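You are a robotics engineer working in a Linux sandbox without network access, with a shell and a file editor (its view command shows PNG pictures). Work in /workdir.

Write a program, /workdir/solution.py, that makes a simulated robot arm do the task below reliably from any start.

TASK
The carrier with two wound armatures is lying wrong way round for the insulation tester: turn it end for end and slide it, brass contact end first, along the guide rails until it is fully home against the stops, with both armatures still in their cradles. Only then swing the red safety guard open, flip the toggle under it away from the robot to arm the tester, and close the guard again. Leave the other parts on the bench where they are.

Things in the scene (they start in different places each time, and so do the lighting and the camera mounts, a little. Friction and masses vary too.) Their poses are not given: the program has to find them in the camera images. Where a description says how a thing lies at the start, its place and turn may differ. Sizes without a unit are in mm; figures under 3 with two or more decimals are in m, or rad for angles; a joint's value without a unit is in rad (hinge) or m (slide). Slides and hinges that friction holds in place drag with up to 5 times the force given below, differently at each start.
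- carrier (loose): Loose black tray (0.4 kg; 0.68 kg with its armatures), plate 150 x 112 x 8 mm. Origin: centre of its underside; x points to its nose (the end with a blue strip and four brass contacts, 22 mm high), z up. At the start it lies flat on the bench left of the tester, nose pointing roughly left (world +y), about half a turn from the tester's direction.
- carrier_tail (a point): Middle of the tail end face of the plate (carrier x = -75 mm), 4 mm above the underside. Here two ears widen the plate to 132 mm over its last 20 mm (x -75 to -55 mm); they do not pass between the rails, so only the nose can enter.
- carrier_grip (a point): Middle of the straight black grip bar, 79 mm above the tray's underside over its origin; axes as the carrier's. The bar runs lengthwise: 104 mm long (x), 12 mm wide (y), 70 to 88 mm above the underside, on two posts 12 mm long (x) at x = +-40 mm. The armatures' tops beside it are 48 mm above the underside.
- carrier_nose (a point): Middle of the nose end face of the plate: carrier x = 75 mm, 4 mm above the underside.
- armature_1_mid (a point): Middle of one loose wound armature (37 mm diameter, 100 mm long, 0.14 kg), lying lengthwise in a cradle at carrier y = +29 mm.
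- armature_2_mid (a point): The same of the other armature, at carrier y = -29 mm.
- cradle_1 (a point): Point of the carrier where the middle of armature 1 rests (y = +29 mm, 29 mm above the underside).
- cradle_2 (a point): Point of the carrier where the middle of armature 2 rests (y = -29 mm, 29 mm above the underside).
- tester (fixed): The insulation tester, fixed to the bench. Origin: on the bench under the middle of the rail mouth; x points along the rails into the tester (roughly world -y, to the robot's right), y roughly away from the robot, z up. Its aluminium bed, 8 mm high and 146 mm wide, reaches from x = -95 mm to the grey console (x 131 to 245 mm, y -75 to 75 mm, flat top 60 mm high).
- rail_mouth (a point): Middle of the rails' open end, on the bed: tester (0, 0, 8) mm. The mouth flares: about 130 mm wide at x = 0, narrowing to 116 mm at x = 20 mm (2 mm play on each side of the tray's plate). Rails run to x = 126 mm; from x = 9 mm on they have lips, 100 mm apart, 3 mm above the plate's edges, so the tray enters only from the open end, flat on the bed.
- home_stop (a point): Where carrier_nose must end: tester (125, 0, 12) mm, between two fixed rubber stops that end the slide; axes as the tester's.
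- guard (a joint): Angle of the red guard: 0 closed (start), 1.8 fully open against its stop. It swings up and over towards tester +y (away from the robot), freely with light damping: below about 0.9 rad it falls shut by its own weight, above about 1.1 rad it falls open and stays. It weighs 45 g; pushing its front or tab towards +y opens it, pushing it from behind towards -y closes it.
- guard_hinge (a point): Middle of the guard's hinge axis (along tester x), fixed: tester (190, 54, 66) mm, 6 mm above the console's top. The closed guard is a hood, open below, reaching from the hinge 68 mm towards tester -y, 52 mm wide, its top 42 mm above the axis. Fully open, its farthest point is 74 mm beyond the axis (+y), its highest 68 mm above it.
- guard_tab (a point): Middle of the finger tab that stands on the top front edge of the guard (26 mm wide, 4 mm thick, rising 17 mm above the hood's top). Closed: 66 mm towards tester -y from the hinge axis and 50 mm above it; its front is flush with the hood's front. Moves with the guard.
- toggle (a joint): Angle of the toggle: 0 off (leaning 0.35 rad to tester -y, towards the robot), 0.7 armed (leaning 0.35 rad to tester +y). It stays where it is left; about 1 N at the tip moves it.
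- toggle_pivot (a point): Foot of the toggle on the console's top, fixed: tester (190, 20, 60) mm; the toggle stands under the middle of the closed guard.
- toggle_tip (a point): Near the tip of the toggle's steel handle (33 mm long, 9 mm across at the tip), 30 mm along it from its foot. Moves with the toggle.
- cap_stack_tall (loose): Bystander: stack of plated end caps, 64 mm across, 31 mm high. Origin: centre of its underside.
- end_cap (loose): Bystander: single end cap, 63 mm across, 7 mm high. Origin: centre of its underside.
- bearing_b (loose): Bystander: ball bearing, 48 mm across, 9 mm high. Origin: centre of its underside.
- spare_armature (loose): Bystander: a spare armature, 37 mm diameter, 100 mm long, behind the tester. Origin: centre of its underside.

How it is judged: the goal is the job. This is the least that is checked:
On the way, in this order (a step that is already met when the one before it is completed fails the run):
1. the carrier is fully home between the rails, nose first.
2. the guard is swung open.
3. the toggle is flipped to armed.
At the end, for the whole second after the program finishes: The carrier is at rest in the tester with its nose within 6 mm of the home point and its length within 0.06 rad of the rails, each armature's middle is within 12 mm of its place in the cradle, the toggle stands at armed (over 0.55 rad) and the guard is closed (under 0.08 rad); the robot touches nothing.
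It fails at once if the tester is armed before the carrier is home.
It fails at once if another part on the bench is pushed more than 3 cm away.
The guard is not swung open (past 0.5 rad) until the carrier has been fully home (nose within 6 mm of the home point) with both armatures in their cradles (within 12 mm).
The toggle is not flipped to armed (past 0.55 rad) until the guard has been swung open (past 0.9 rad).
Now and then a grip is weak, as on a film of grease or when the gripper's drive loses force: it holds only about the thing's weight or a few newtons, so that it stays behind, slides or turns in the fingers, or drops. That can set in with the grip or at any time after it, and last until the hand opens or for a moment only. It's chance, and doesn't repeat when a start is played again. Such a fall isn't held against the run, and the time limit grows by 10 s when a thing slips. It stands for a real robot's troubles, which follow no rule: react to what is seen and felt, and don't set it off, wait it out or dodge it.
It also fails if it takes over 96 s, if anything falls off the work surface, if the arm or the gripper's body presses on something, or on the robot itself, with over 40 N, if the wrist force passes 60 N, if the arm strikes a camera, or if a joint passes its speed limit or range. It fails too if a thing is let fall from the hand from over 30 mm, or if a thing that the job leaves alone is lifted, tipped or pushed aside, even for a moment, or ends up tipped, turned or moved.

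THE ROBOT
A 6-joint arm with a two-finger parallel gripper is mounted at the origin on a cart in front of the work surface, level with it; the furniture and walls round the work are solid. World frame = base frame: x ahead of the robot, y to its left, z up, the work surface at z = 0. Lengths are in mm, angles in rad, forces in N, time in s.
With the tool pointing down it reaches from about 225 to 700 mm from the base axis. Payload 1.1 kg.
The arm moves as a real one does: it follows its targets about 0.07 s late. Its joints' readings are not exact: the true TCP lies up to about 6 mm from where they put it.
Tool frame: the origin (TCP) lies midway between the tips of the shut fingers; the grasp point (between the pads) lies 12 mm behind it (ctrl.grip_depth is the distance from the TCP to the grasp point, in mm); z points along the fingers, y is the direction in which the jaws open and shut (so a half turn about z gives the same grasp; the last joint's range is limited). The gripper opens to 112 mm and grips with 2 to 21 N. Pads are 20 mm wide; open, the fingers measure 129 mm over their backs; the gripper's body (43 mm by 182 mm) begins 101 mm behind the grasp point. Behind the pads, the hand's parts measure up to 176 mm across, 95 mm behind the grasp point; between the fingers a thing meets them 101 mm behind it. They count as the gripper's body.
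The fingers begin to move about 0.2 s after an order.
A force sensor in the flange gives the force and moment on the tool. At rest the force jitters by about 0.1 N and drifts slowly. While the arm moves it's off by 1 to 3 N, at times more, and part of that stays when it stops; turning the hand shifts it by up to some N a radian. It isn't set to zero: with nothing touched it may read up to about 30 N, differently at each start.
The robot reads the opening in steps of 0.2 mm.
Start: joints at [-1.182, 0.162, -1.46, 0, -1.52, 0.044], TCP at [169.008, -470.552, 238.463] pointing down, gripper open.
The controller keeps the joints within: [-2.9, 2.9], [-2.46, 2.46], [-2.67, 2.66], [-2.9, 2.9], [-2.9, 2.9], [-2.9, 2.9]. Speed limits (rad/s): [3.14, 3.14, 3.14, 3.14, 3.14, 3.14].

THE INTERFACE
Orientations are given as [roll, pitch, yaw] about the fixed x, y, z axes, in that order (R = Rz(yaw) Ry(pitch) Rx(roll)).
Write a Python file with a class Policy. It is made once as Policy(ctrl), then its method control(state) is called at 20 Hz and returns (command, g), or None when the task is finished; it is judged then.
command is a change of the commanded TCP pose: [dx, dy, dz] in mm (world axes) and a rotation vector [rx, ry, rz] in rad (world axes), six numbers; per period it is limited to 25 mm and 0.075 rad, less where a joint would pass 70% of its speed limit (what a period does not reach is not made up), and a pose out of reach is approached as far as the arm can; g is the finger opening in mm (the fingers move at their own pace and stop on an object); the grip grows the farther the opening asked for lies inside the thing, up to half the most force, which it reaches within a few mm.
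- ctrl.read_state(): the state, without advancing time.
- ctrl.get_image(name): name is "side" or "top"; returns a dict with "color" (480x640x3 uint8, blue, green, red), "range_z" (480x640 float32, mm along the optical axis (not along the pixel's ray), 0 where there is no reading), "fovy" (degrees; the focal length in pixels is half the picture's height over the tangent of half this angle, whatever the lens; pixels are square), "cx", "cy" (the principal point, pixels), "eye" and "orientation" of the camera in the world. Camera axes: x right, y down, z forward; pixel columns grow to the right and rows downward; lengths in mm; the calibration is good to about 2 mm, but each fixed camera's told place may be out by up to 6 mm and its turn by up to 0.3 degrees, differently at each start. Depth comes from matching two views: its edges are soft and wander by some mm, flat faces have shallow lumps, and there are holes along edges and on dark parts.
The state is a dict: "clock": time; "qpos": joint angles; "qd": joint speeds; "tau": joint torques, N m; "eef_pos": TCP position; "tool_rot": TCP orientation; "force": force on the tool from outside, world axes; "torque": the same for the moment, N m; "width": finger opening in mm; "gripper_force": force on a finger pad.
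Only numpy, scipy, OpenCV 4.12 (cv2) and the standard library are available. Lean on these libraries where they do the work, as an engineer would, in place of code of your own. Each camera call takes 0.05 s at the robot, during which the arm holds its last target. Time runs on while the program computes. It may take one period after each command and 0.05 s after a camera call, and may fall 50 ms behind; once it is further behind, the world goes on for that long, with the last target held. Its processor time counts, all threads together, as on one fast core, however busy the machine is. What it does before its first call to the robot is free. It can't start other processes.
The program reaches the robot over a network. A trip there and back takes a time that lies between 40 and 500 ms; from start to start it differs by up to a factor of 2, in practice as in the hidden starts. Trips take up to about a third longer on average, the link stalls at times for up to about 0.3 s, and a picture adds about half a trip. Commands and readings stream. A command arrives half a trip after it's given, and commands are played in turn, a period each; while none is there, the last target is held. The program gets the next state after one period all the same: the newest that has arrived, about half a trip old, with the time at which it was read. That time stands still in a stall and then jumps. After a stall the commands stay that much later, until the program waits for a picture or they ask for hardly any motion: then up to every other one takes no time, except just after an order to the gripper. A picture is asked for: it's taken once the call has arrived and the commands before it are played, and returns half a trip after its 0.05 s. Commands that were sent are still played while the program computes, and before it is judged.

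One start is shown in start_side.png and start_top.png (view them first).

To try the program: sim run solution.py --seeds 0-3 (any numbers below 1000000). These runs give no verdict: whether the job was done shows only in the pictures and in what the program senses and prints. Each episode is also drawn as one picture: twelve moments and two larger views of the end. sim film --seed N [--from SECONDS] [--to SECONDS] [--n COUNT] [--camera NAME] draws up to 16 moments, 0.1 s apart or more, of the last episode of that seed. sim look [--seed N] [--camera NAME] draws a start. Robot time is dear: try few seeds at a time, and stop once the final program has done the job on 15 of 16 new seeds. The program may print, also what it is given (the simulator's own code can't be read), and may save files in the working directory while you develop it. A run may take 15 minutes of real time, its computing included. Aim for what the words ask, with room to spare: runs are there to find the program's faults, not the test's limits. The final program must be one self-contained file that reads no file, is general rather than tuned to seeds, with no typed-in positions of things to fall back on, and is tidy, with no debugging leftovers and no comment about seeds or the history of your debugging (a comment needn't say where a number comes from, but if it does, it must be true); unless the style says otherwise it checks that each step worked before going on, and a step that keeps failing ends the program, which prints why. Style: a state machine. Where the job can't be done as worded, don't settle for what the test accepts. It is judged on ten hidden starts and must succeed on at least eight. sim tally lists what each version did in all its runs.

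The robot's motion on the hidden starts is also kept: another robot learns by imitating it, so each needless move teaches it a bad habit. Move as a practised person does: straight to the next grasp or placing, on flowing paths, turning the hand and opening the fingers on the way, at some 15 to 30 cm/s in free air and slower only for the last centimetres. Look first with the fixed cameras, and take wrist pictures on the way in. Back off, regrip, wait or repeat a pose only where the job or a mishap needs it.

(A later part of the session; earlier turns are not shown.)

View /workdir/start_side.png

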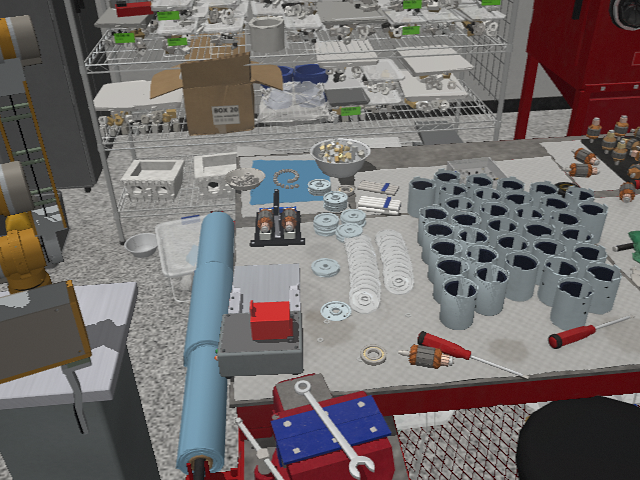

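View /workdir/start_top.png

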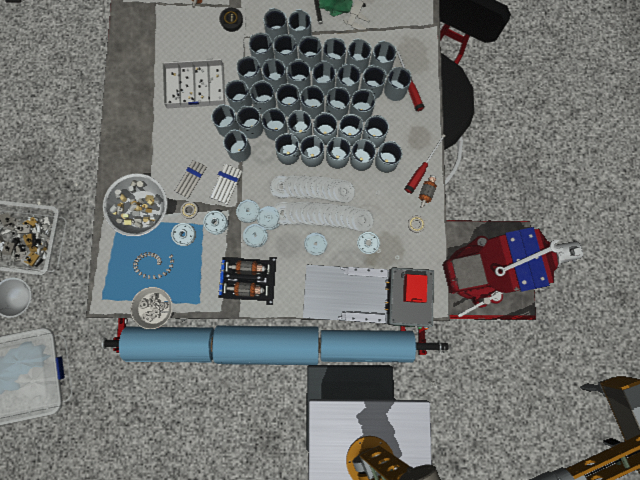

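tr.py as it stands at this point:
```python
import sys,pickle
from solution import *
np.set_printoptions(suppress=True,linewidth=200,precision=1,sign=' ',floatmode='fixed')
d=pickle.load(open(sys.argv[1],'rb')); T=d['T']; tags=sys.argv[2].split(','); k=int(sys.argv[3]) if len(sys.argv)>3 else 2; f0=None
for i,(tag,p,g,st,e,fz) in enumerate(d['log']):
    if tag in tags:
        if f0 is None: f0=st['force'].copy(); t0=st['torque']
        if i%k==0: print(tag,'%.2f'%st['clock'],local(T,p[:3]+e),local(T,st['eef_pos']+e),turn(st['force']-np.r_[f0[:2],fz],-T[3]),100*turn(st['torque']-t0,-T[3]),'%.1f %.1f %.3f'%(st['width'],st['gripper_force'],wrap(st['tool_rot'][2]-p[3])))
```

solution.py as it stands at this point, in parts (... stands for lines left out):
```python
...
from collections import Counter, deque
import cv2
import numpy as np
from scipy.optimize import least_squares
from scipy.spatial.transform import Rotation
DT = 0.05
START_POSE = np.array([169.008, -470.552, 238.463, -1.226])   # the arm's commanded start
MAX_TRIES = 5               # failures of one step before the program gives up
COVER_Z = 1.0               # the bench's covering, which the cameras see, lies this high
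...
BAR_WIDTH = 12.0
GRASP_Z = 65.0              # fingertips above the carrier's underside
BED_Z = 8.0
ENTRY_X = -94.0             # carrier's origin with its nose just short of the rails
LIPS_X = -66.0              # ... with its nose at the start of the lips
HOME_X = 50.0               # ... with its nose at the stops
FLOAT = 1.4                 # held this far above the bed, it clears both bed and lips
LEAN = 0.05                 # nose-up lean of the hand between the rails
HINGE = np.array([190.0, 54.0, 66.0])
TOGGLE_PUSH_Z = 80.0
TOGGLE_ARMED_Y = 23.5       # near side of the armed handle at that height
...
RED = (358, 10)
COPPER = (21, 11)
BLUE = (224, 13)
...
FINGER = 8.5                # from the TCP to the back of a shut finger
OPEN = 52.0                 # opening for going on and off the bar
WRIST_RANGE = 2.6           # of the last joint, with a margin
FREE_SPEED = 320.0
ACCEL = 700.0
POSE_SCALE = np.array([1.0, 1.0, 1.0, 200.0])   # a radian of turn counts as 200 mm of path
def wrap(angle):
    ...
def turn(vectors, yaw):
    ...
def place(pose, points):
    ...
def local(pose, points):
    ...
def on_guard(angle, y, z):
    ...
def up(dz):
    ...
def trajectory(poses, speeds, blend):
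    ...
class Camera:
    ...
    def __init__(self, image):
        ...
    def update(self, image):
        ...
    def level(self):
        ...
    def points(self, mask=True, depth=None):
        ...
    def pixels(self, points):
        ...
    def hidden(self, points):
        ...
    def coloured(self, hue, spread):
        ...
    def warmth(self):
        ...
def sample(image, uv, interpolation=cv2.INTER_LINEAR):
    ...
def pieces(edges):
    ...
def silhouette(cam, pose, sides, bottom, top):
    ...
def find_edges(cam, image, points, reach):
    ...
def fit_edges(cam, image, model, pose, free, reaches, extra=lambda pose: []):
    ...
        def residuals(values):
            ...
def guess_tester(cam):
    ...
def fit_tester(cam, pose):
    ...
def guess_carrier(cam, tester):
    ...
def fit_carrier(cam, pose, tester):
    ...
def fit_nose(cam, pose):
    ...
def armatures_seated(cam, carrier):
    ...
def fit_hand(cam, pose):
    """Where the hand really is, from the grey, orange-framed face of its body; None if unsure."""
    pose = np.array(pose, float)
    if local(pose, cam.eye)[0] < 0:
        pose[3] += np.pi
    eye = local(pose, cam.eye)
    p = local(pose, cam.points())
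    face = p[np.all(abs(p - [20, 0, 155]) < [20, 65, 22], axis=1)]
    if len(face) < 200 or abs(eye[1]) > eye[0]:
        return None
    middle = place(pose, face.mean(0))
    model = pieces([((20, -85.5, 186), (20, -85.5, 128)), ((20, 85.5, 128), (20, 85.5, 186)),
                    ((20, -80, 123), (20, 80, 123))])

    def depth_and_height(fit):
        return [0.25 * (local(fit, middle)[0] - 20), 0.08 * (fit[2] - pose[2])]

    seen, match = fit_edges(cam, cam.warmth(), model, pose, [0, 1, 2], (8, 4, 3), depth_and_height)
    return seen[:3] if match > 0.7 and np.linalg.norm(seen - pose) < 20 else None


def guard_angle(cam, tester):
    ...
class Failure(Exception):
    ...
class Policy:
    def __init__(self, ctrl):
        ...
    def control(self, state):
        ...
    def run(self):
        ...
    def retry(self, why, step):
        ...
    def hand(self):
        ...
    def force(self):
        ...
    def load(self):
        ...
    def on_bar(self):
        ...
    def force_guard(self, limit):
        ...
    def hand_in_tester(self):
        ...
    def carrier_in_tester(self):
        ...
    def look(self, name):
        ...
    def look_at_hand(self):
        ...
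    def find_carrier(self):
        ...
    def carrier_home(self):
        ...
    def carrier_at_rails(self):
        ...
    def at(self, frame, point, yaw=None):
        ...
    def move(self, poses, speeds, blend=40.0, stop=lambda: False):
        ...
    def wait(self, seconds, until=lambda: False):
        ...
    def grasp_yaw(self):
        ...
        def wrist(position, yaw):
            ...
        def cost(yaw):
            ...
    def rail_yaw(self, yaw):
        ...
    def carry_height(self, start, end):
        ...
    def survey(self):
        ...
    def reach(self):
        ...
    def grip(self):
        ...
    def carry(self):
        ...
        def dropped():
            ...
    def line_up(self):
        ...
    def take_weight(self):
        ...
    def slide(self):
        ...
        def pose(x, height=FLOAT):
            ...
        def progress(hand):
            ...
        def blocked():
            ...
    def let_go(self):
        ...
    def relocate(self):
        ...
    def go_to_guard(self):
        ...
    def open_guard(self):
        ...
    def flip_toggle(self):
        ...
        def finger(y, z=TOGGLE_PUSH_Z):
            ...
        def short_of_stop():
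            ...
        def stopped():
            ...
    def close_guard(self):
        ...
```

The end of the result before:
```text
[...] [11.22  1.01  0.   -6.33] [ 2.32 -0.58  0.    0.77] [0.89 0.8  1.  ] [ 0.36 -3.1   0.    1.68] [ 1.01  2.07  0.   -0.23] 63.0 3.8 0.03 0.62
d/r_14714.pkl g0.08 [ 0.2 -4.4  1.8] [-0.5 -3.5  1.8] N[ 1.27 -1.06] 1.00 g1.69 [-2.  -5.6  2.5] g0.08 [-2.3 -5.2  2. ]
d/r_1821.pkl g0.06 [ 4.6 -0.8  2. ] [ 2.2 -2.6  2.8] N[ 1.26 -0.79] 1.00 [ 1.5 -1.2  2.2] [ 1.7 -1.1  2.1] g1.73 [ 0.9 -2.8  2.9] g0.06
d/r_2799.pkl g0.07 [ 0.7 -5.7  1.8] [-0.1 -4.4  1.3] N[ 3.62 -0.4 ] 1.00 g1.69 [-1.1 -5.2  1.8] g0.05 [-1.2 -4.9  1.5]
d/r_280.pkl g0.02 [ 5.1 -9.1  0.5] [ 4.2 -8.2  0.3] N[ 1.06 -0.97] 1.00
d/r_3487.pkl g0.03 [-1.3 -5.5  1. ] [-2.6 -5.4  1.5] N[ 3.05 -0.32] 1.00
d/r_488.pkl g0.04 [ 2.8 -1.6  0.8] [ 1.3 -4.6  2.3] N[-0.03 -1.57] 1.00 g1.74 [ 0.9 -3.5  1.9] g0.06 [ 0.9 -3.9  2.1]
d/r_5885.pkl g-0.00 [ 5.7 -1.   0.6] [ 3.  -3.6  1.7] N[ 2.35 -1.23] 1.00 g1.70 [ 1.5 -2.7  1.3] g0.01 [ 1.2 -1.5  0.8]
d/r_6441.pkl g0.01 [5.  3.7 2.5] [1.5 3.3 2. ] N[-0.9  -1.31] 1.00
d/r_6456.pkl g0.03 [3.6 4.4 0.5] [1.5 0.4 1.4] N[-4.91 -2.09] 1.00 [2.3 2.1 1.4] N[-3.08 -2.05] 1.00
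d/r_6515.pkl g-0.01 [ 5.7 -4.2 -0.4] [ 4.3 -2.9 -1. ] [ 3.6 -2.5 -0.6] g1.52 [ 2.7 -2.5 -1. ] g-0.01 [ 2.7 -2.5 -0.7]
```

```bash
cd /workdir; sed -i 's/((20, -80, 123), (20, 80, 123))/((20, -80, 124), (20, 80, 124))/' solution.py
cat > inj_tail.py <<'E'

class Policy(Policy):
    t0=None; done=False
    def control(s,st):
        r=super().control(st)
        if r is None: return r
        if s.tag==TAG and s.t0 is None: s.t0=st['clock']
        if s.t0 is not None and not s.done and st['clock']>s.t0+DELAY:
            if r[1]>5: s.done=True
            else: return r[0],12.6
        return r
E
cat > inj.sh <<'E'
(cat solution.py dbg_tail.py; echo "TAG,DELAY='$2',$3"; cat inj_tail.py) > inj_$1.py; sim run inj_$1.py --seeds $1 | grep -v -e fit_tester -e guard_angle > d/inj_$1.txt
E
sh inj.sh 8 carry 0.9 & sh inj.sh 10 carry 2.0 & sh inj.sh 11 slide 1.4 & sh inj.sh 9 carry 99 & wait; cat d/inj_{8,10,11,9}.txt
```

```text
seed 8: ran (13.36 s, 0.32 s of it while the program computed)
  peaks (forces smoothed over 0.04 s; joint_speed as a share of its limit): {'wrist_N': 7.67, 'joint_speed': 0.44}
  printed:
      0.0 survey
        fit_carrier (array([502.97, 353.78,   0.  ,   1.46]), np.float64(1.0))
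      0.0 reach [0. 0. 0.] C [-236.37   74.76    0.    297.35] H [ 567.15 -302.97  235.46] load -10.5
      5.8 grip [ 5.16 -9.2  -0.48] C [-236.37   74.76    0.    297.35] H [-226.69   79.19   64.23] load -10.4
      6.6 carry [ 5.16 -9.2  -0.48] C [-236.37   74.76    0.    297.35] H [-237.18   73.44   64.68] load 0.8
        lift 38.97269558257403
    8.8 s: the carrier slipped; trying again.
      8.8 let_go [ 5.16 -9.2  -0.48] C [-236.37   74.76    0.    297.35] H [-178.37   46.02  107.34] load -0.1
      9.8 relocate [ 5.16 -9.2  -0.48] C [-236.37   74.76    0.    297.35] H [-178.57   44.33  103.63] load -0.0
        fit_carrier (array([494.16, 322.95,   0.  ,   0.77]), np.float64(0.6818181818181818))
    Stopped: an armature is not in its cradle.
    d/r_280.pkl
seed 8 drawn, picture: /workdir/pics/film_44_8.png
1 run
seed 10: ran (14.02 s, 0.3 s of it while the program computed)
  peaks (forces smoothed over 0.04 s; joint_speed as a share of its limit): {'wrist_N': 8.13, 'joint_speed': 0.38}
  printed:
      0.0 survey
        fit_carrier (array([461.56, 385.47,   0.  ,   2.1 ]), np.float64(1.0))
      0.0 reach [0. 0. 0.] C [-322.59  -10.58    0.   -254.64] H [ 550.01 -243.18  235.46] load -12.6
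      5.8 grip [ 3.51 -4.33  0.36] C [-322.59  -10.58    0.   -254.64] H [-318.5    -6.84   64.91] load -12.1
      6.5 carry [ 3.51 -4.33  0.36] C [-322.59  -10.58    0.   -254.64] H [-322.61  -11.93   64.92] load 0.6
        lift 36.079236452323585
    9.8 s: the carrier slipped; trying again.
      9.8 let_go [ 3.51 -4.33  0.36] C [-322.59  -10.58    0.   -254.64] H [-167.22   -2.41  103.32] load -0.2
     10.8 relocate [ 3.51 -4.33  0.36] C [-322.59  -10.58    0.   -254.64] H [-166.62   -3.06  100.98] load -0.2
        fit_carrier (array([457.49, 257.8 ,   0.  ,  -0.02]), np.float64(0.9))
    Stopped: an armature is not in its cradle.
    d/r_4223.pkl
seed 10 drawn, picture: /workdir/pics/film_45_10.png
1 run
seed 11: ran (34.17 s, 0.44 s of it while the program computed)
  peaks (forces smoothed over 0.04 s; joint_speed as a share of its limit): {'wrist_N': 13.36, 'joint_speed': 0.37}
  printed:
      0.0 survey
        fit_carrier (array([440.71, 394.59,   0.  ,   1.24]), np.float64(0.9545454545454546))
      0.0 reach [0. 0. 0.] C [-311.37  -19.22    0.    289.51] H [ 572.88 -213.05  235.46] load 7.5
      5.8 grip [-0.82 -6.75  0.37] C [-311.37  -19.22    0.    289.51] H [-304.4   -19.81   65.13] load 7.2
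      6.5 carry [-0.82 -6.75  0.37] C [-311.37  -19.22    0.    289.51] H [-311.06  -21.58   64.67] load 1.5
        lift 20.0
      9.6 line_up [-0.82 -6.75  0.37] C [-311.37  -19.22    0.    289.51] H [-99.09   1.53  86.49] load 6.9
        fit_nose (array([442.42, 182.25,  10.86,  -1.66]), np.float64(1.0))
     10.3 slide [-1.08 -5.83  0.69] C [-100.02    0.65   10.86   -0.17] H [-94.59  -0.23  75.7 ] load 6.0
    12.9 s: the carrier slipped; trying again.
     12.9 let_go [-1.08 -5.83  0.69] C [-100.02    0.65   10.86   -0.17] H [44.74  0.18 75.2 ] load 0.3
     14.0 relocate [-1.08 -5.83  0.69] C [-100.02    0.65   10.86   -0.17] H [56.92 -0.58 75.19] load 0.6
        fit_carrier (array([433.31,  98.93,   8.  ,  -1.66]), np.float64(1.0))
     15.8 reach [-1.08 -5.83  0.69] C [-16.22  -0.37   8.     0.34] H [189.86 -30.4  175.29] load 0.1
     18.1 grip [-1.94 -5.43  0.25] C [-16.22  -0.37   8.     0.34] H [-16.37  -1.26  72.44] load 0.0
     18.9 take_weight [-1.94 -5.43  0.25] C [-16.22  -0.37   8.     0.34] H [-15.88  -1.51  72.62] load -0.2
     19.6 slide [-1.94 -5.43  0.25] C [-16.22  -0.37   8.     0.34] H [-15.82  -1.47  72.66] load 4.2
     22.2 go_to_guard [-1.94 -5.43  0.25] C [-16.22  -0.37   8.     0.34] H [59.34  0.75 75.17] load 1.1
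        fit_carrier (array([427.78,  32.33,   8.  ,  -1.66]), np.float64(1.0))
     24.1 open_guard [-1.94 -5.43  0.25] C [50.61  0.02  8.   -0.47] H [190.71 -33.46  99.64] load -0.1
     26.6 flip_toggle [-1.66 -4.51 -0.26] C [50.61  0.02  8.   -0.47] H [189.03  87.6  158.42] load 0.1
     29.0 close_guard [-1.66 -4.51 -0.26] C [50.61  0.02  8.   -0.47] H [190.73  15.6   79.64] load -6.1
    Done: carrier home, tester armed, guard shut.
    d/r_9726.pkl
seed 11 drawn, picture: /workdir/pics/film_47_11.png
1 run
seed 9: ran (24.92 s, 0.37 s of it while the program computed)
  peaks (forces smoothed over 0.04 s; joint_speed as a share of its limit): {'wrist_N': 9.41, 'joint_speed': 0.38}
  printed:
      0.0 survey
        fit_carrier (array([462.51, 397.97,   0.  ,   2.03]), np.float64(1.0))
      0.0 reach [0. 0. 0.] C [-323.81   34.38    0.   -274.18] H [ 523.58 -311.34  235.46] load 9.1
      5.5 grip [ 3.58  3.86 -0.33] C [-323.81   34.38    0.   -274.18] H [-327.36   37.99   64.4 ] load 10.0
      6.3 carry [ 3.58  3.86 -0.33] C [-323.81   34.38    0.   -274.18] H [-324.4    35.35   64.61] load 0.2
        lift 20.0
      9.8 line_up [ 3.58  3.86 -0.33] C [-323.81   34.38    0.   -274.18] H [-93.58   1.4   86.09] load 5.0
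        fit_nose (array([442.9 , 160.92,  10.99,  -1.51]), np.float64(1.0))
     10.4 slide [2.64 0.52 0.71] C [-88.41  -0.38  10.99  -0.18] H [-90.4   -1.1   76.51] load 5.8
     13.5 go_to_guard [2.64 0.52 0.71] C [-88.41  -0.38  10.99  -0.18] H [50.96  0.15 76.4 ] load 1.3
        fit_carrier (array([449.  ,  22.14,   8.  ,  -1.52]), np.float64(1.0))
     15.3 open_guard [2.64 0.52 0.71] C [50.49 -2.08  8.   -0.71] H [190.69 -33.87  99.15] load -1.0
     17.7 flip_toggle [ 1.97 -0.13  0.78] C [50.49 -2.08  8.   -0.71] H [189.01  87.31 159.11] load 0.1
     20.0 close_guard [ 1.97 -0.13  0.78] C [50.49 -2.08  8.   -0.71] H [190.24  16.77  79.75] load -4.3
    Done: carrier home, tester armed, guard shut.
    d/r_6456.pkl
seed 9 drawn, picture: /workdir/pics/film_46_9.png
1 run
```

```bash
cd /workdir; python3 - <<'E'
import pickle,cv2,numpy as np
cv2.imwrite('d/a.png',np.hstack([cv2.resize(pickle.load(open(f,'rb'))['ims'][-1][2]['color'][170:340,170:370],None,fx=4,fy=4,interpolation=2) for f in('d/r_280.pkl','d/r_4223.pkl')]))
E
python3 tr.py d/r_6456.pkl slide 2; python3 tr.py d/r_9726.pkl slide 2;  python3 tr.py d/r_280.pkl carry 1 | tail -32
```

View /workdir/d/a.png

```text
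slide 10.49 [-87.9  -1.0  75.8] [-90.6  -1.1  76.3] [-0.2 -0.0 -5.6] [-0.6  0.5  1.6] 11.9 10.5 -0.001
slide 10.59 [-84.0  -0.9  75.5] [-90.8  -1.0  76.2] [ 0.0 -0.4 -5.5] [-0.5 -0.4  0.9] 11.9 10.5 -0.001
slide 10.68 [-80.0  -0.8  75.2] [-90.8  -0.8  75.9] [ 0.2 -0.1 -5.5] [-0.2  1.3  1.5] 11.9 10.5 0.002
slide 10.79 [-76.1  -0.7  75.1] [-89.7  -0.9  74.7] [-1.1 -1.0 -5.3] [-7.0 28.5  2.8] 11.9 10.5 0.009
slide 10.88 [-72.1  -0.7  75.1] [-85.0  -1.1  73.8] [-0.4  0.1 -5.0] [-6.3 18.5  1.4] 11.9 10.5 0.007
slide 10.99 [-68.2  -0.7  75.1] [-79.5  -0.9  73.8] [-0.6  0.3 -5.7] [ 2.1 -2.9  0.8] 11.9 10.5 0.001
slide 11.09 [-64.2  -0.7  75.1] [-74.8  -1.0  74.0] [-0.7 -0.5 -5.2] [ 0.8 -1.9  0.7] 11.9 10.5 0.001
slide 11.19 [-60.3  -0.7  75.1] [-70.1  -0.8  74.4] [-0.2 -0.0 -5.4] [ 0.5 -0.9  1.5] 11.9 10.5 -0.000
slide 11.29 [-55.7  -0.7  75.1] [-65.7  -0.7  74.8] [-0.1 -0.2 -5.3] [ 1.6  0.1  2.0] 11.9 10.5 -0.001
slide 11.38 [-49.6  -0.7  75.1] [-62.2  -0.7  74.9] [ 0.5  0.2 -5.8] [ 1.3 -0.4  1.0] 11.9 10.5 -0.001
slide 11.49 [-41.3  -0.7  75.1] [-57.3  -0.6  75.1] [ 0.1 -0.4 -5.1] [-0.8 -0.9  2.4] 11.9 10.5 -0.001
slide 11.59 [-32.4  -0.7  75.1] [-52.6  -0.6  75.1] [ 0.2 -0.9 -5.8] [-0.2  1.3  1.5] 11.9 10.5 0.000
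slide 11.68 [-23.5  -0.7  75.1] [-47.1  -0.7  75.1] [-0.7 -1.1 -6.5] [ 0.8  7.4  1.5] 11.9 10.5 0.001
slide 11.79 [-14.6  -0.7  75.1] [-36.7  -0.7  75.0] [-1.4 -0.3 -5.6] [  0.5  11.4   4.0] 11.9 10.5 0.005
slide 11.88 [-5.7 -0.7 75.1] [-28.6  -0.6  75.1] [-0.8 -0.6 -5.2] [-1.8 17.1  1.5] 11.9 10.5 0.004
slide 11.99 [ 3.2 -0.7 75.1] [-18.8  -0.5  75.2] [-0.6  0.5 -4.6] [  2.6  18.9   1.8] 11.9 10.5 0.003
slide 12.09 [12.1 -0.7 75.1] [-9.8 -0.5 75.2] [-1.2 -0.3 -5.8] [  5.8  22.1   0.9] 11.9 10.5 0.001
slide 12.12 [20.9 -0.7 75.1] [-7.6 -0.5 75.2] [-2.0  0.0 -6.6] [  9.1  22.7   3.1] 11.9 10.5 0.001
slide 12.29 [29.8 -0.7 75.1] [ 7.6 -0.4 75.3] [-0.5  0.7 -5.6] [ 17.2  22.0   3.5] 11.9 10.5 -0.005
slide 12.38 [36.7 -0.7 75.1] [11.7 -0.3 75.3] [-1.6  0.7 -5.3] [ 13.5  29.2   0.3] 11.9 10.5 -0.006
slide 12.49 [41.4 -0.7 75.1] [18.5 -0.4 75.3] [-0.9  0.5 -5.6] [ 22.8  30.4   1.0] 11.9 10.5 -0.000
slide 12.59 [44.7 -0.7 75.1] [27.4 -0.4 75.3] [-0.8  1.3 -5.8] [28.2 16.5 -0.2] 11.9 10.5 -0.000
slide 12.69 [47.7 -0.7 75.1] [35.3 -0.3 75.3] [-0.6  1.5 -5.5] [31.5 20.6 -3.5] 11.9 10.5 -0.001
slide 12.78 [50.0 -0.7 75.1] [40.0 -0.3 75.3] [ 0.1  1.2 -6.1] [34.9 21.3 -3.0] 11.9 10.5 -0.002
slide 12.88 [50.0 -0.7 75.1] [43.6 -0.3 75.3] [-0.7  1.6 -5.5] [37.4 25.4 -4.7] 11.9 10.5 -0.001
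slide 12.98 [50.0 -0.7 75.1] [46.1 -0.3 75.4] [-2.7  1.1 -3.9] [31.2 67.8 -4.9] 11.9 10.5 -0.000
slide 13.08 [50.0 -0.7 75.2] [ 47.2   0.0  76.1] [-5.7  1.2 -1.9] [ 23.6 115.6  -8.5] 11.9 10.5 0.001
slide 13.19 [48.7 -0.7 74.0] [ 47.2   0.0  76.2] [-5.6  1.1 -2.4] [ 23.4 118.6  -9.3] 11.9 10.5 0.002
slide 13.29 [48.2 -0.7 73.7] [ 47.2   0.0  76.2] [-5.9  1.1 -2.6] [ 22.6 118.4 -10.8] 11.9 10.5 0.002
slide 13.38 [48.2 -0.7 73.7] [ 47.2   0.1  76.1] [-5.0  0.7 -2.6] [ 11.2 104.4 -10.9] 11.9 10.5 0.002
slide 13.48 [48.2 -0.7 73.7] [ 47.8   0.2  76.1] [-2.5 -0.0 -1.1] [ 2.3  4.7  1.3] 12.4 0.0 0.004
slide 10.36 [-92.1  -0.5  75.1] [-94.6  -0.3  75.6] [ 0.2  0.2 -5.7] [ 0.8  0.4 -1.7] 11.9 10.5 -0.001
slide 10.47 [-88.2  -0.7  74.8] [-94.7  -0.4  75.5] [-0.1  0.1 -6.1] [ 1.4  3.0 -1.8] 11.9 10.5 -0.001
slide 10.57 [-84.3  -0.8  74.5] [-94.8  -0.5  75.4] [-0.2  0.2 -6.1] [ 1.2  1.3 -1.5] 11.9 10.5 -0.001
slide 10.68 [-80.3  -0.9  74.4] [-94.7  -0.5  74.6] [-0.1  0.3 -5.2] [ 2.1  2.9 -0.7] 11.9 10.5 0.002
slide 10.79 [-76.4  -0.9  74.4] [-92.6  -1.3  73.2] [-0.5 -0.7 -6.3] [-5.4 14.8 -1.5] 11.9 10.5 0.006
slide 10.89 [-72.4  -0.9  74.4] [-87.4  -1.5  73.2] [ 0.3 -0.6 -6.4] [-0.1  6.7 -1.7] 11.9 10.5 0.004
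slide 10.98 [-68.5  -0.9  74.4] [-82.9  -1.4  73.3] [-0.0  0.5 -6.6] [ 2.2  1.8 -1.6] 11.9 10.5 0.003
slide 11.07 [-64.5  -0.9  74.4] [-78.4  -1.3  73.6] [ 0.4  0.1 -5.9] [ 1.6  1.3 -1.4] 11.9 10.5 0.001
slide 11.19 [-60.6  -0.9  74.4] [-72.9  -1.2  74.1] [-0.3 -0.2 -6.4] [ 1.1  2.0 -1.2] 11.9 10.5 -0.002
slide 11.28 [-56.7  -0.9  74.4] [-69.3  -1.0  74.2] [ 0.5  0.5 -6.4] [ 1.1  0.8 -2.8] 11.9 10.5 -0.003
slide 11.38 [-52.7  -0.9  74.4] [-65.0  -0.6  74.4] [ 0.1 -0.1 -6.3] [ 4.9 -5.3 -0.2] 11.9 10.5 -0.004
slide 11.48 [-48.1  -0.9  74.4] [-61.9  -0.6  74.4] [-0.2 -0.3 -6.5] [ 3.3  3.9  0.0] 11.9 10.5 -0.002
slide 11.59 [-41.9  -0.9  74.4] [-58.2  -0.8  74.4] [ 0.3 -0.4 -7.0] [ 3.1  2.1 -0.9] 11.9 10.5 -0.001
slide 11.64 [-33.6  -0.9  74.4] [-56.4  -0.8  74.4] [ 0.1  0.4 -6.3] [ 1.7  1.9 -1.9] 11.9 10.5 -0.001
slide 11.78 [-24.7  -0.9  74.4] [-51.0  -0.9  74.4] [-0.4  0.3 -5.8] [ 1.7  3.6 -2.2] 11.9 10.5 -0.000
slide 11.88 [-15.9  -0.9  74.4] [-46.7  -0.8  74.4] [ 0.2 -0.1 -6.6] [ 2.0  4.9 -1.7] 11.9 10.5 0.002
slide 11.98 [-7.0 -0.9 74.4] [-41.7  -0.6  74.4] [-2.2  0.2 -6.5] [ 3.2 27.5 -0.2] 11.9 10.5 0.006
slide 12.07 [ 1.9 -0.9 74.4] [-33.9  -0.9  74.4] [-0.9 -0.5 -6.2] [-8.1 22.1 -0.9] 11.9 10.5 0.006
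slide 12.18 [10.7 -0.9 74.4] [-22.6  -0.7  74.5] [-0.9 -0.2 -6.4] [-0.9 23.3 -2.1] 11.9 10.5 0.001
slide 12.28 [19.6 -0.9 74.4] [-13.3  -0.5  76.0] [ 0.4 -0.4 -0.2] [ 2.4  3.0 -0.1] 12.4 0.0 0.001
slide 12.39 [28.5 -0.9 74.6] [-3.3 -0.2 77.3] [-0.3 -0.9 -0.2] [-16.9  17.4  -3.9] 12.6 0.5 -0.000
slide 12.47 [37.3 -0.9 74.8] [ 4.2 -0.2 76.7] [-0.8 -1.1 -0.2] [-11.9  17.5  -3.1] 12.6 0.4 -0.000
slide 12.56 [44.1 -0.9 75.0] [12.0 -0.1 76.1] [-0.1 -0.9 -0.1] [-5.1 10.0 -2.2] 12.6 0.2 0.000
slide 12.68 [48.9 -0.9 75.2] [22.7 -0.0 75.5] [ 0.1 -0.4 -1.1] [ 1.7  5.5 -0.4] 12.6 0.0 -0.000
slide 12.74 [52.2 -0.9 75.2] [ 28.6   0.0  75.3] [-0.2  0.1 -0.6] [ 0.2  3.7 -2.0] 12.6 0.0 -0.001
slide 12.89 [55.1 -0.9 75.2] [ 41.4   0.2  75.2] [-0.1 -0.0  0.1] [ 3.1  3.0 -2.1] 12.6 0.0 -0.001
slide 19.62 [-13.5  -0.6  74.8] [-15.8  -1.4  72.7] [ 0.0 -0.2 -5.0] [ 2.6  5.3 -1.8] 11.9 10.5 0.001
slide 19.71 [-8.8 -0.8 74.4] [-15.8  -1.4  72.8] [ 0.3 -0.2 -5.7] [ 3.8  3.6 -0.3] 11.9 10.5 0.003
slide 19.80 [-2.4 -1.0 74.1] [-15.7  -1.4  72.9] [ 0.4  0.2 -6.1] [ 1.5  1.3 -0.9] 11.9 10.5 0.004
slide 19.87 [ 6.0 -1.1 74.0] [-15.5  -1.2  73.4] [-0.3 -0.2 -6.0] [ 0.3 14.3 -0.8] 11.9 10.5 0.004
slide 20.01 [14.8 -1.1 74.0] [-11.0   0.1  74.9] [ 0.1  0.2 -6.3] [-1.1  9.1 -1.1] 11.9 10.5 0.003
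slide 20.11 [23.7 -1.1 74.0] [-6.4  0.6 75.5] [-1.4 -0.1 -7.0] [-11.0  34.8  -1.4] 11.9 10.5 0.004
slide 20.20 [32.4 -1.1 74.0] [  1.0   0.4  75.1] [-0.8  0.7 -5.8] [-1.5 24.7  1.6] 11.9 10.5 0.005
slide 20.30 [39.2 -1.1 74.0] [ 9.5 -0.1 74.7] [-0.5 -0.4 -6.3] [-2.5 29.8  1.7] 11.9 10.5 0.003
slide 20.40 [43.9 -1.1 74.0] [18.8 -0.5 74.4] [ 0.4  0.3 -5.9] [-2.1 27.3  1.6] 11.9 10.5 0.002
slide 20.50 [47.2 -1.1 74.0] [27.7 -0.7 74.3] [-1.2 -0.3 -6.2] [  1.2  28.7   0.1] 11.9 10.5 0.001
slide 20.61 [50.1 -1.1 74.0] [36.1 -1.0 74.3] [ 0.5 -0.4 -6.4] [ 1.5 26.6 -2.1] 11.9 10.5 -0.000
slide 20.71 [52.4 -1.1 74.0] [41.8 -1.0 74.3] [-0.6 -0.6 -6.5] [ 0.5 27.2 -1.3] 11.9 10.5 -0.000
slide 20.79 [52.4 -1.1 74.0] [45.1 -0.9 74.3] [-0.6 -0.3 -6.0] [ 0.8 27.9 -0.6] 11.9 10.5 -0.000
slide 20.90 [52.4 -1.1 74.0] [48.3 -0.9 74.3] [ 0.0 -0.8 -5.8] [-0.2 28.4 -1.9] 11.9 10.5 -0.000
slide 20.99 [52.4 -1.1 74.0] [50.4 -0.5 74.5] [-2.0  0.0 -5.0] [ 4.9 52.5 -7.0] 11.9 10.5 -0.007
slide 21.09 [52.9 -1.1 74.0] [51.2 -0.4 74.9] [-2.9 -0.7 -4.0] [-9.3 70.8 -6.7] 11.9 10.5 -0.004
slide 21.21 [53.9 -1.1 74.0] [51.2 -0.5 74.9] [-3.3 -0.1 -4.1] [-2.0 73.4 -9.5] 11.9 10.5 -0.003
slide 21.32 [54.9 -1.1 74.0] [51.3 -0.4 74.8] [-3.2 -0.2 -3.8] [ -0.4  77.2 -10.1] 11.9 10.5 -0.002
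slide 21.38 [55.9 -1.1 74.2] [51.5 -0.5 74.8] [-2.8  0.1 -4.1] [ 3.6 72.4 -8.9] 11.9 10.5 -0.001
slide 21.52 [56.9 -1.1 74.4] [52.6 -0.6 74.5] [-3.2  0.2 -4.0] [ 4.1 80.7 -8.7] 11.9 10.5 -0.001
slide 21.60 [57.9 -1.1 74.6] [53.4 -0.7 74.3] [-3.8 -0.5 -3.6] [ 2.3 96.4 -9.0] 11.9 10.5 -0.001
slide 21.71 [56.3 -1.1 73.6] [54.0 -0.5 74.8] [-5.5 -1.2 -2.2] [-12.0 117.1 -11.8] 11.9 10.5 -0.000
slide 21.81 [54.7 -1.1 72.6] [54.2 -0.5 74.9] [-7.3 -1.3 -2.6] [-11.9 156.7 -14.9] 11.9 10.5 0.001
slide 21.92 [54.7 -1.1 72.6] [54.2 -0.6 75.0] [-8.9 -0.5 -3.7] [ -3.5 182.1 -15.7] 11.9 10.5 0.001
slide 22.02 [54.7 -1.1 72.6] [54.2 -0.5 75.0] [-8.5 -1.0 -3.1] [-12.1 180.3 -15.7] 11.9 10.5 0.002
slide 22.11 [54.7 -1.1 72.6] [54.0 -0.5 74.9] [-5.5 -1.2 -1.9] [-16.3 116.3 -12.9] 11.9 10.5 0.000
carry 7.22 [-230.0   71.4  103.7] [-233.8   71.0   78.3] [ 1.1 -0.8 -7.7] [ 19.1 -29.4  -0.2] 11.9 10.5 0.132
carry 7.28 [-227.6   70.2  103.7] [-235.1   73.9   85.8] [ 1.7  1.3 -7.9] [ 20.8 -29.2   1.0] 11.9 10.5 0.183
carry 7.33 [-224.9   68.7  103.7] [-235.9   75.7   93.5] [ 1.0  2.1 -7.2] [ 31.6 -15.1  -0.4] 11.9 10.5 0.231
carry 7.39 [-221.9   67.1  103.7] [-235.2   75.4   99.6] [ 1.8  0.2 -6.2] [ 17.7 -28.3  -0.2] 11.9 10.5 0.278
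carry 7.43 [-218.8   65.5  103.7] [-234.7   75.1  102.2] [ 1.2  0.4 -6.4] [ 19.2 -27.2   4.6] 11.9 10.5 0.334
carry 7.47 [-215.7   63.9  103.7] [-234.2   74.6  104.0] [ 0.6  0.6 -5.3] [ 17.1 -26.8  -2.4] 11.9 10.5 0.376
carry 7.53 [-212.6   62.3  103.7] [-233.4   74.0  105.7] [ 1.6  1.4 -4.8] [ 17.5 -29.0   0.6] 11.9 10.5 0.409
carry 7.57 [-209.5   60.6  103.7] [-232.5   73.4  106.3] [ 0.4  0.9 -5.7] [ 11.6 -16.7   0.4] 11.9 10.5 0.441
carry 7.62 [-206.4   59.0  103.7] [-230.7   72.8  106.3] [ 1.4  1.4 -6.9] [ 28.3 -19.3  -0.3] 11.9 10.5 0.458
carry 7.69 [-203.3   57.4  103.7] [-226.3   70.5  106.3] [ 2.6  1.0 -6.6] [ 15.3 -24.4  -1.5] 11.9 10.5 0.437
carry 7.74 [-200.2   55.8  103.7] [-223.0   68.5  106.2] [ 1.9  2.0 -5.8] [ 15.2 -24.1  -1.3] 11.9 10.5 0.440
carry 7.78 [-197.1   54.1  103.7] [-220.1   66.8  106.2] [ 1.3  2.0 -5.8] [ 15.0 -24.7  -2.0] 11.9 10.5 0.451
carry 7.83 [-194.0   52.5  103.7] [-216.5   64.5  106.2] [ 2.4  0.8 -5.6] [ 12.6 -21.4  -1.8] 11.9 10.5 0.451
carry 7.88 [-190.9   50.9  103.7] [-213.1   62.6  106.1] [ 3.0  1.3 -6.8] [  6.3 -26.4  -2.7] 11.9 10.5 0.451
carry 7.94 [-187.8   49.3  103.7] [-209.7   61.0  106.1] [ 4.1  1.0 -7.4] [ 13.0 -20.0  -2.1] 11.9 10.5 0.440
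carry 7.98 [-184.7   47.6  103.7] [-207.1   59.8  106.5] [ 3.0  1.3 -1.5] [  8.4 -20.8  -4.5] 12.1 0.0 0.451
carry 8.01 [-181.6   46.0  103.7] [-206.0   59.7  108.1] [ 2.9  0.7  0.7] [  9.5 -16.7  -3.4] 12.4 0.0 0.482
carry 8.08 [-178.5   44.4  103.7] [-203.4   58.0  110.5] [ 3.4  0.7 -0.0] [  9.8 -13.0  -3.1] 12.6 0.0 0.452
carry 8.12 [-178.5   44.4  103.7] [-201.0   59.3  111.9] [ 3.4  0.2  0.2] [ 15.2 -14.8  -4.0] 12.6 0.0 0.397
carry 8.19 [-178.5   44.4  103.7] [-195.7   58.4  112.8] [ 5.4 -0.5  0.4] [ 13.8 -12.2  -6.1] 12.6 0.0 0.308
carry 8.22 [-178.5   44.4  103.7] [-192.6   57.3  112.9] [ 5.3  0.0  0.2] [ 15.0 -11.1  -4.0] 12.6 0.0 0.264
carry 8.28 [-178.5   44.4  103.7] [-188.1   55.0  112.9] [ 4.9  0.5  0.4] [ 10.6 -19.8  -6.6] 12.6 0.0 0.197
carry 8.32 [-178.5   44.4  103.7] [-185.4   53.4  112.8] [ 4.7  1.6 -0.3] [ 16.6 -10.2  -5.3] 12.6 0.0 0.129
carry 8.39 [-178.5   44.4  103.7] [-181.6   51.0  112.9] [ 5.4  0.2 -0.4] [14.7 -9.5 -8.3] 12.6 0.0 0.043
carry 8.43 [-178.5   44.4  103.7] [-179.5   50.1  113.0] [ 5.0 -0.1  0.2] [ 10.3 -10.7  -5.6] 12.6 0.0 0.012
carry 8.47 [-178.5   44.4  103.7] [-178.7   50.3  113.0] [ 5.4  0.7 -0.0] [ 17.2 -12.1  -7.0] 12.6 0.0 -0.001
carry 8.53 [-178.5   44.4  103.7] [-178.8   49.9  112.4] [ 4.8 -0.1  0.3] [14.8 -8.6 -5.8] 12.6 0.0 -0.004
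carry 8.58 [-178.5   44.4  103.7] [-178.7   48.9  111.2] [ 5.6 -0.0  0.2] [14.2 -8.3 -3.7] 12.6 0.0 -0.004
carry 8.63 [-178.5   44.4  103.7] [-178.6   48.2  110.3] [ 5.1  0.3  0.7] [14.7 -7.8 -4.8] 12.6 0.0 -0.004
carry 8.68 [-178.5   44.4  103.7] [-178.5   47.5  109.6] [ 5.1  0.7  0.3] [13.8 -6.9 -5.9] 12.6 0.0 -0.003
carry 8.74 [-178.5   44.4  103.7] [-178.4   46.8  108.7] [ 4.6  0.0  0.3] [14.4 -7.6 -5.6] 12.6 0.0 -0.003
carry 8.78 [-178.5   44.4  103.7] [-178.4   46.5  108.1] [ 4.9 -0.0  0.1] [15.3 -7.5 -5.2] 12.6 0.0 -0.003
```

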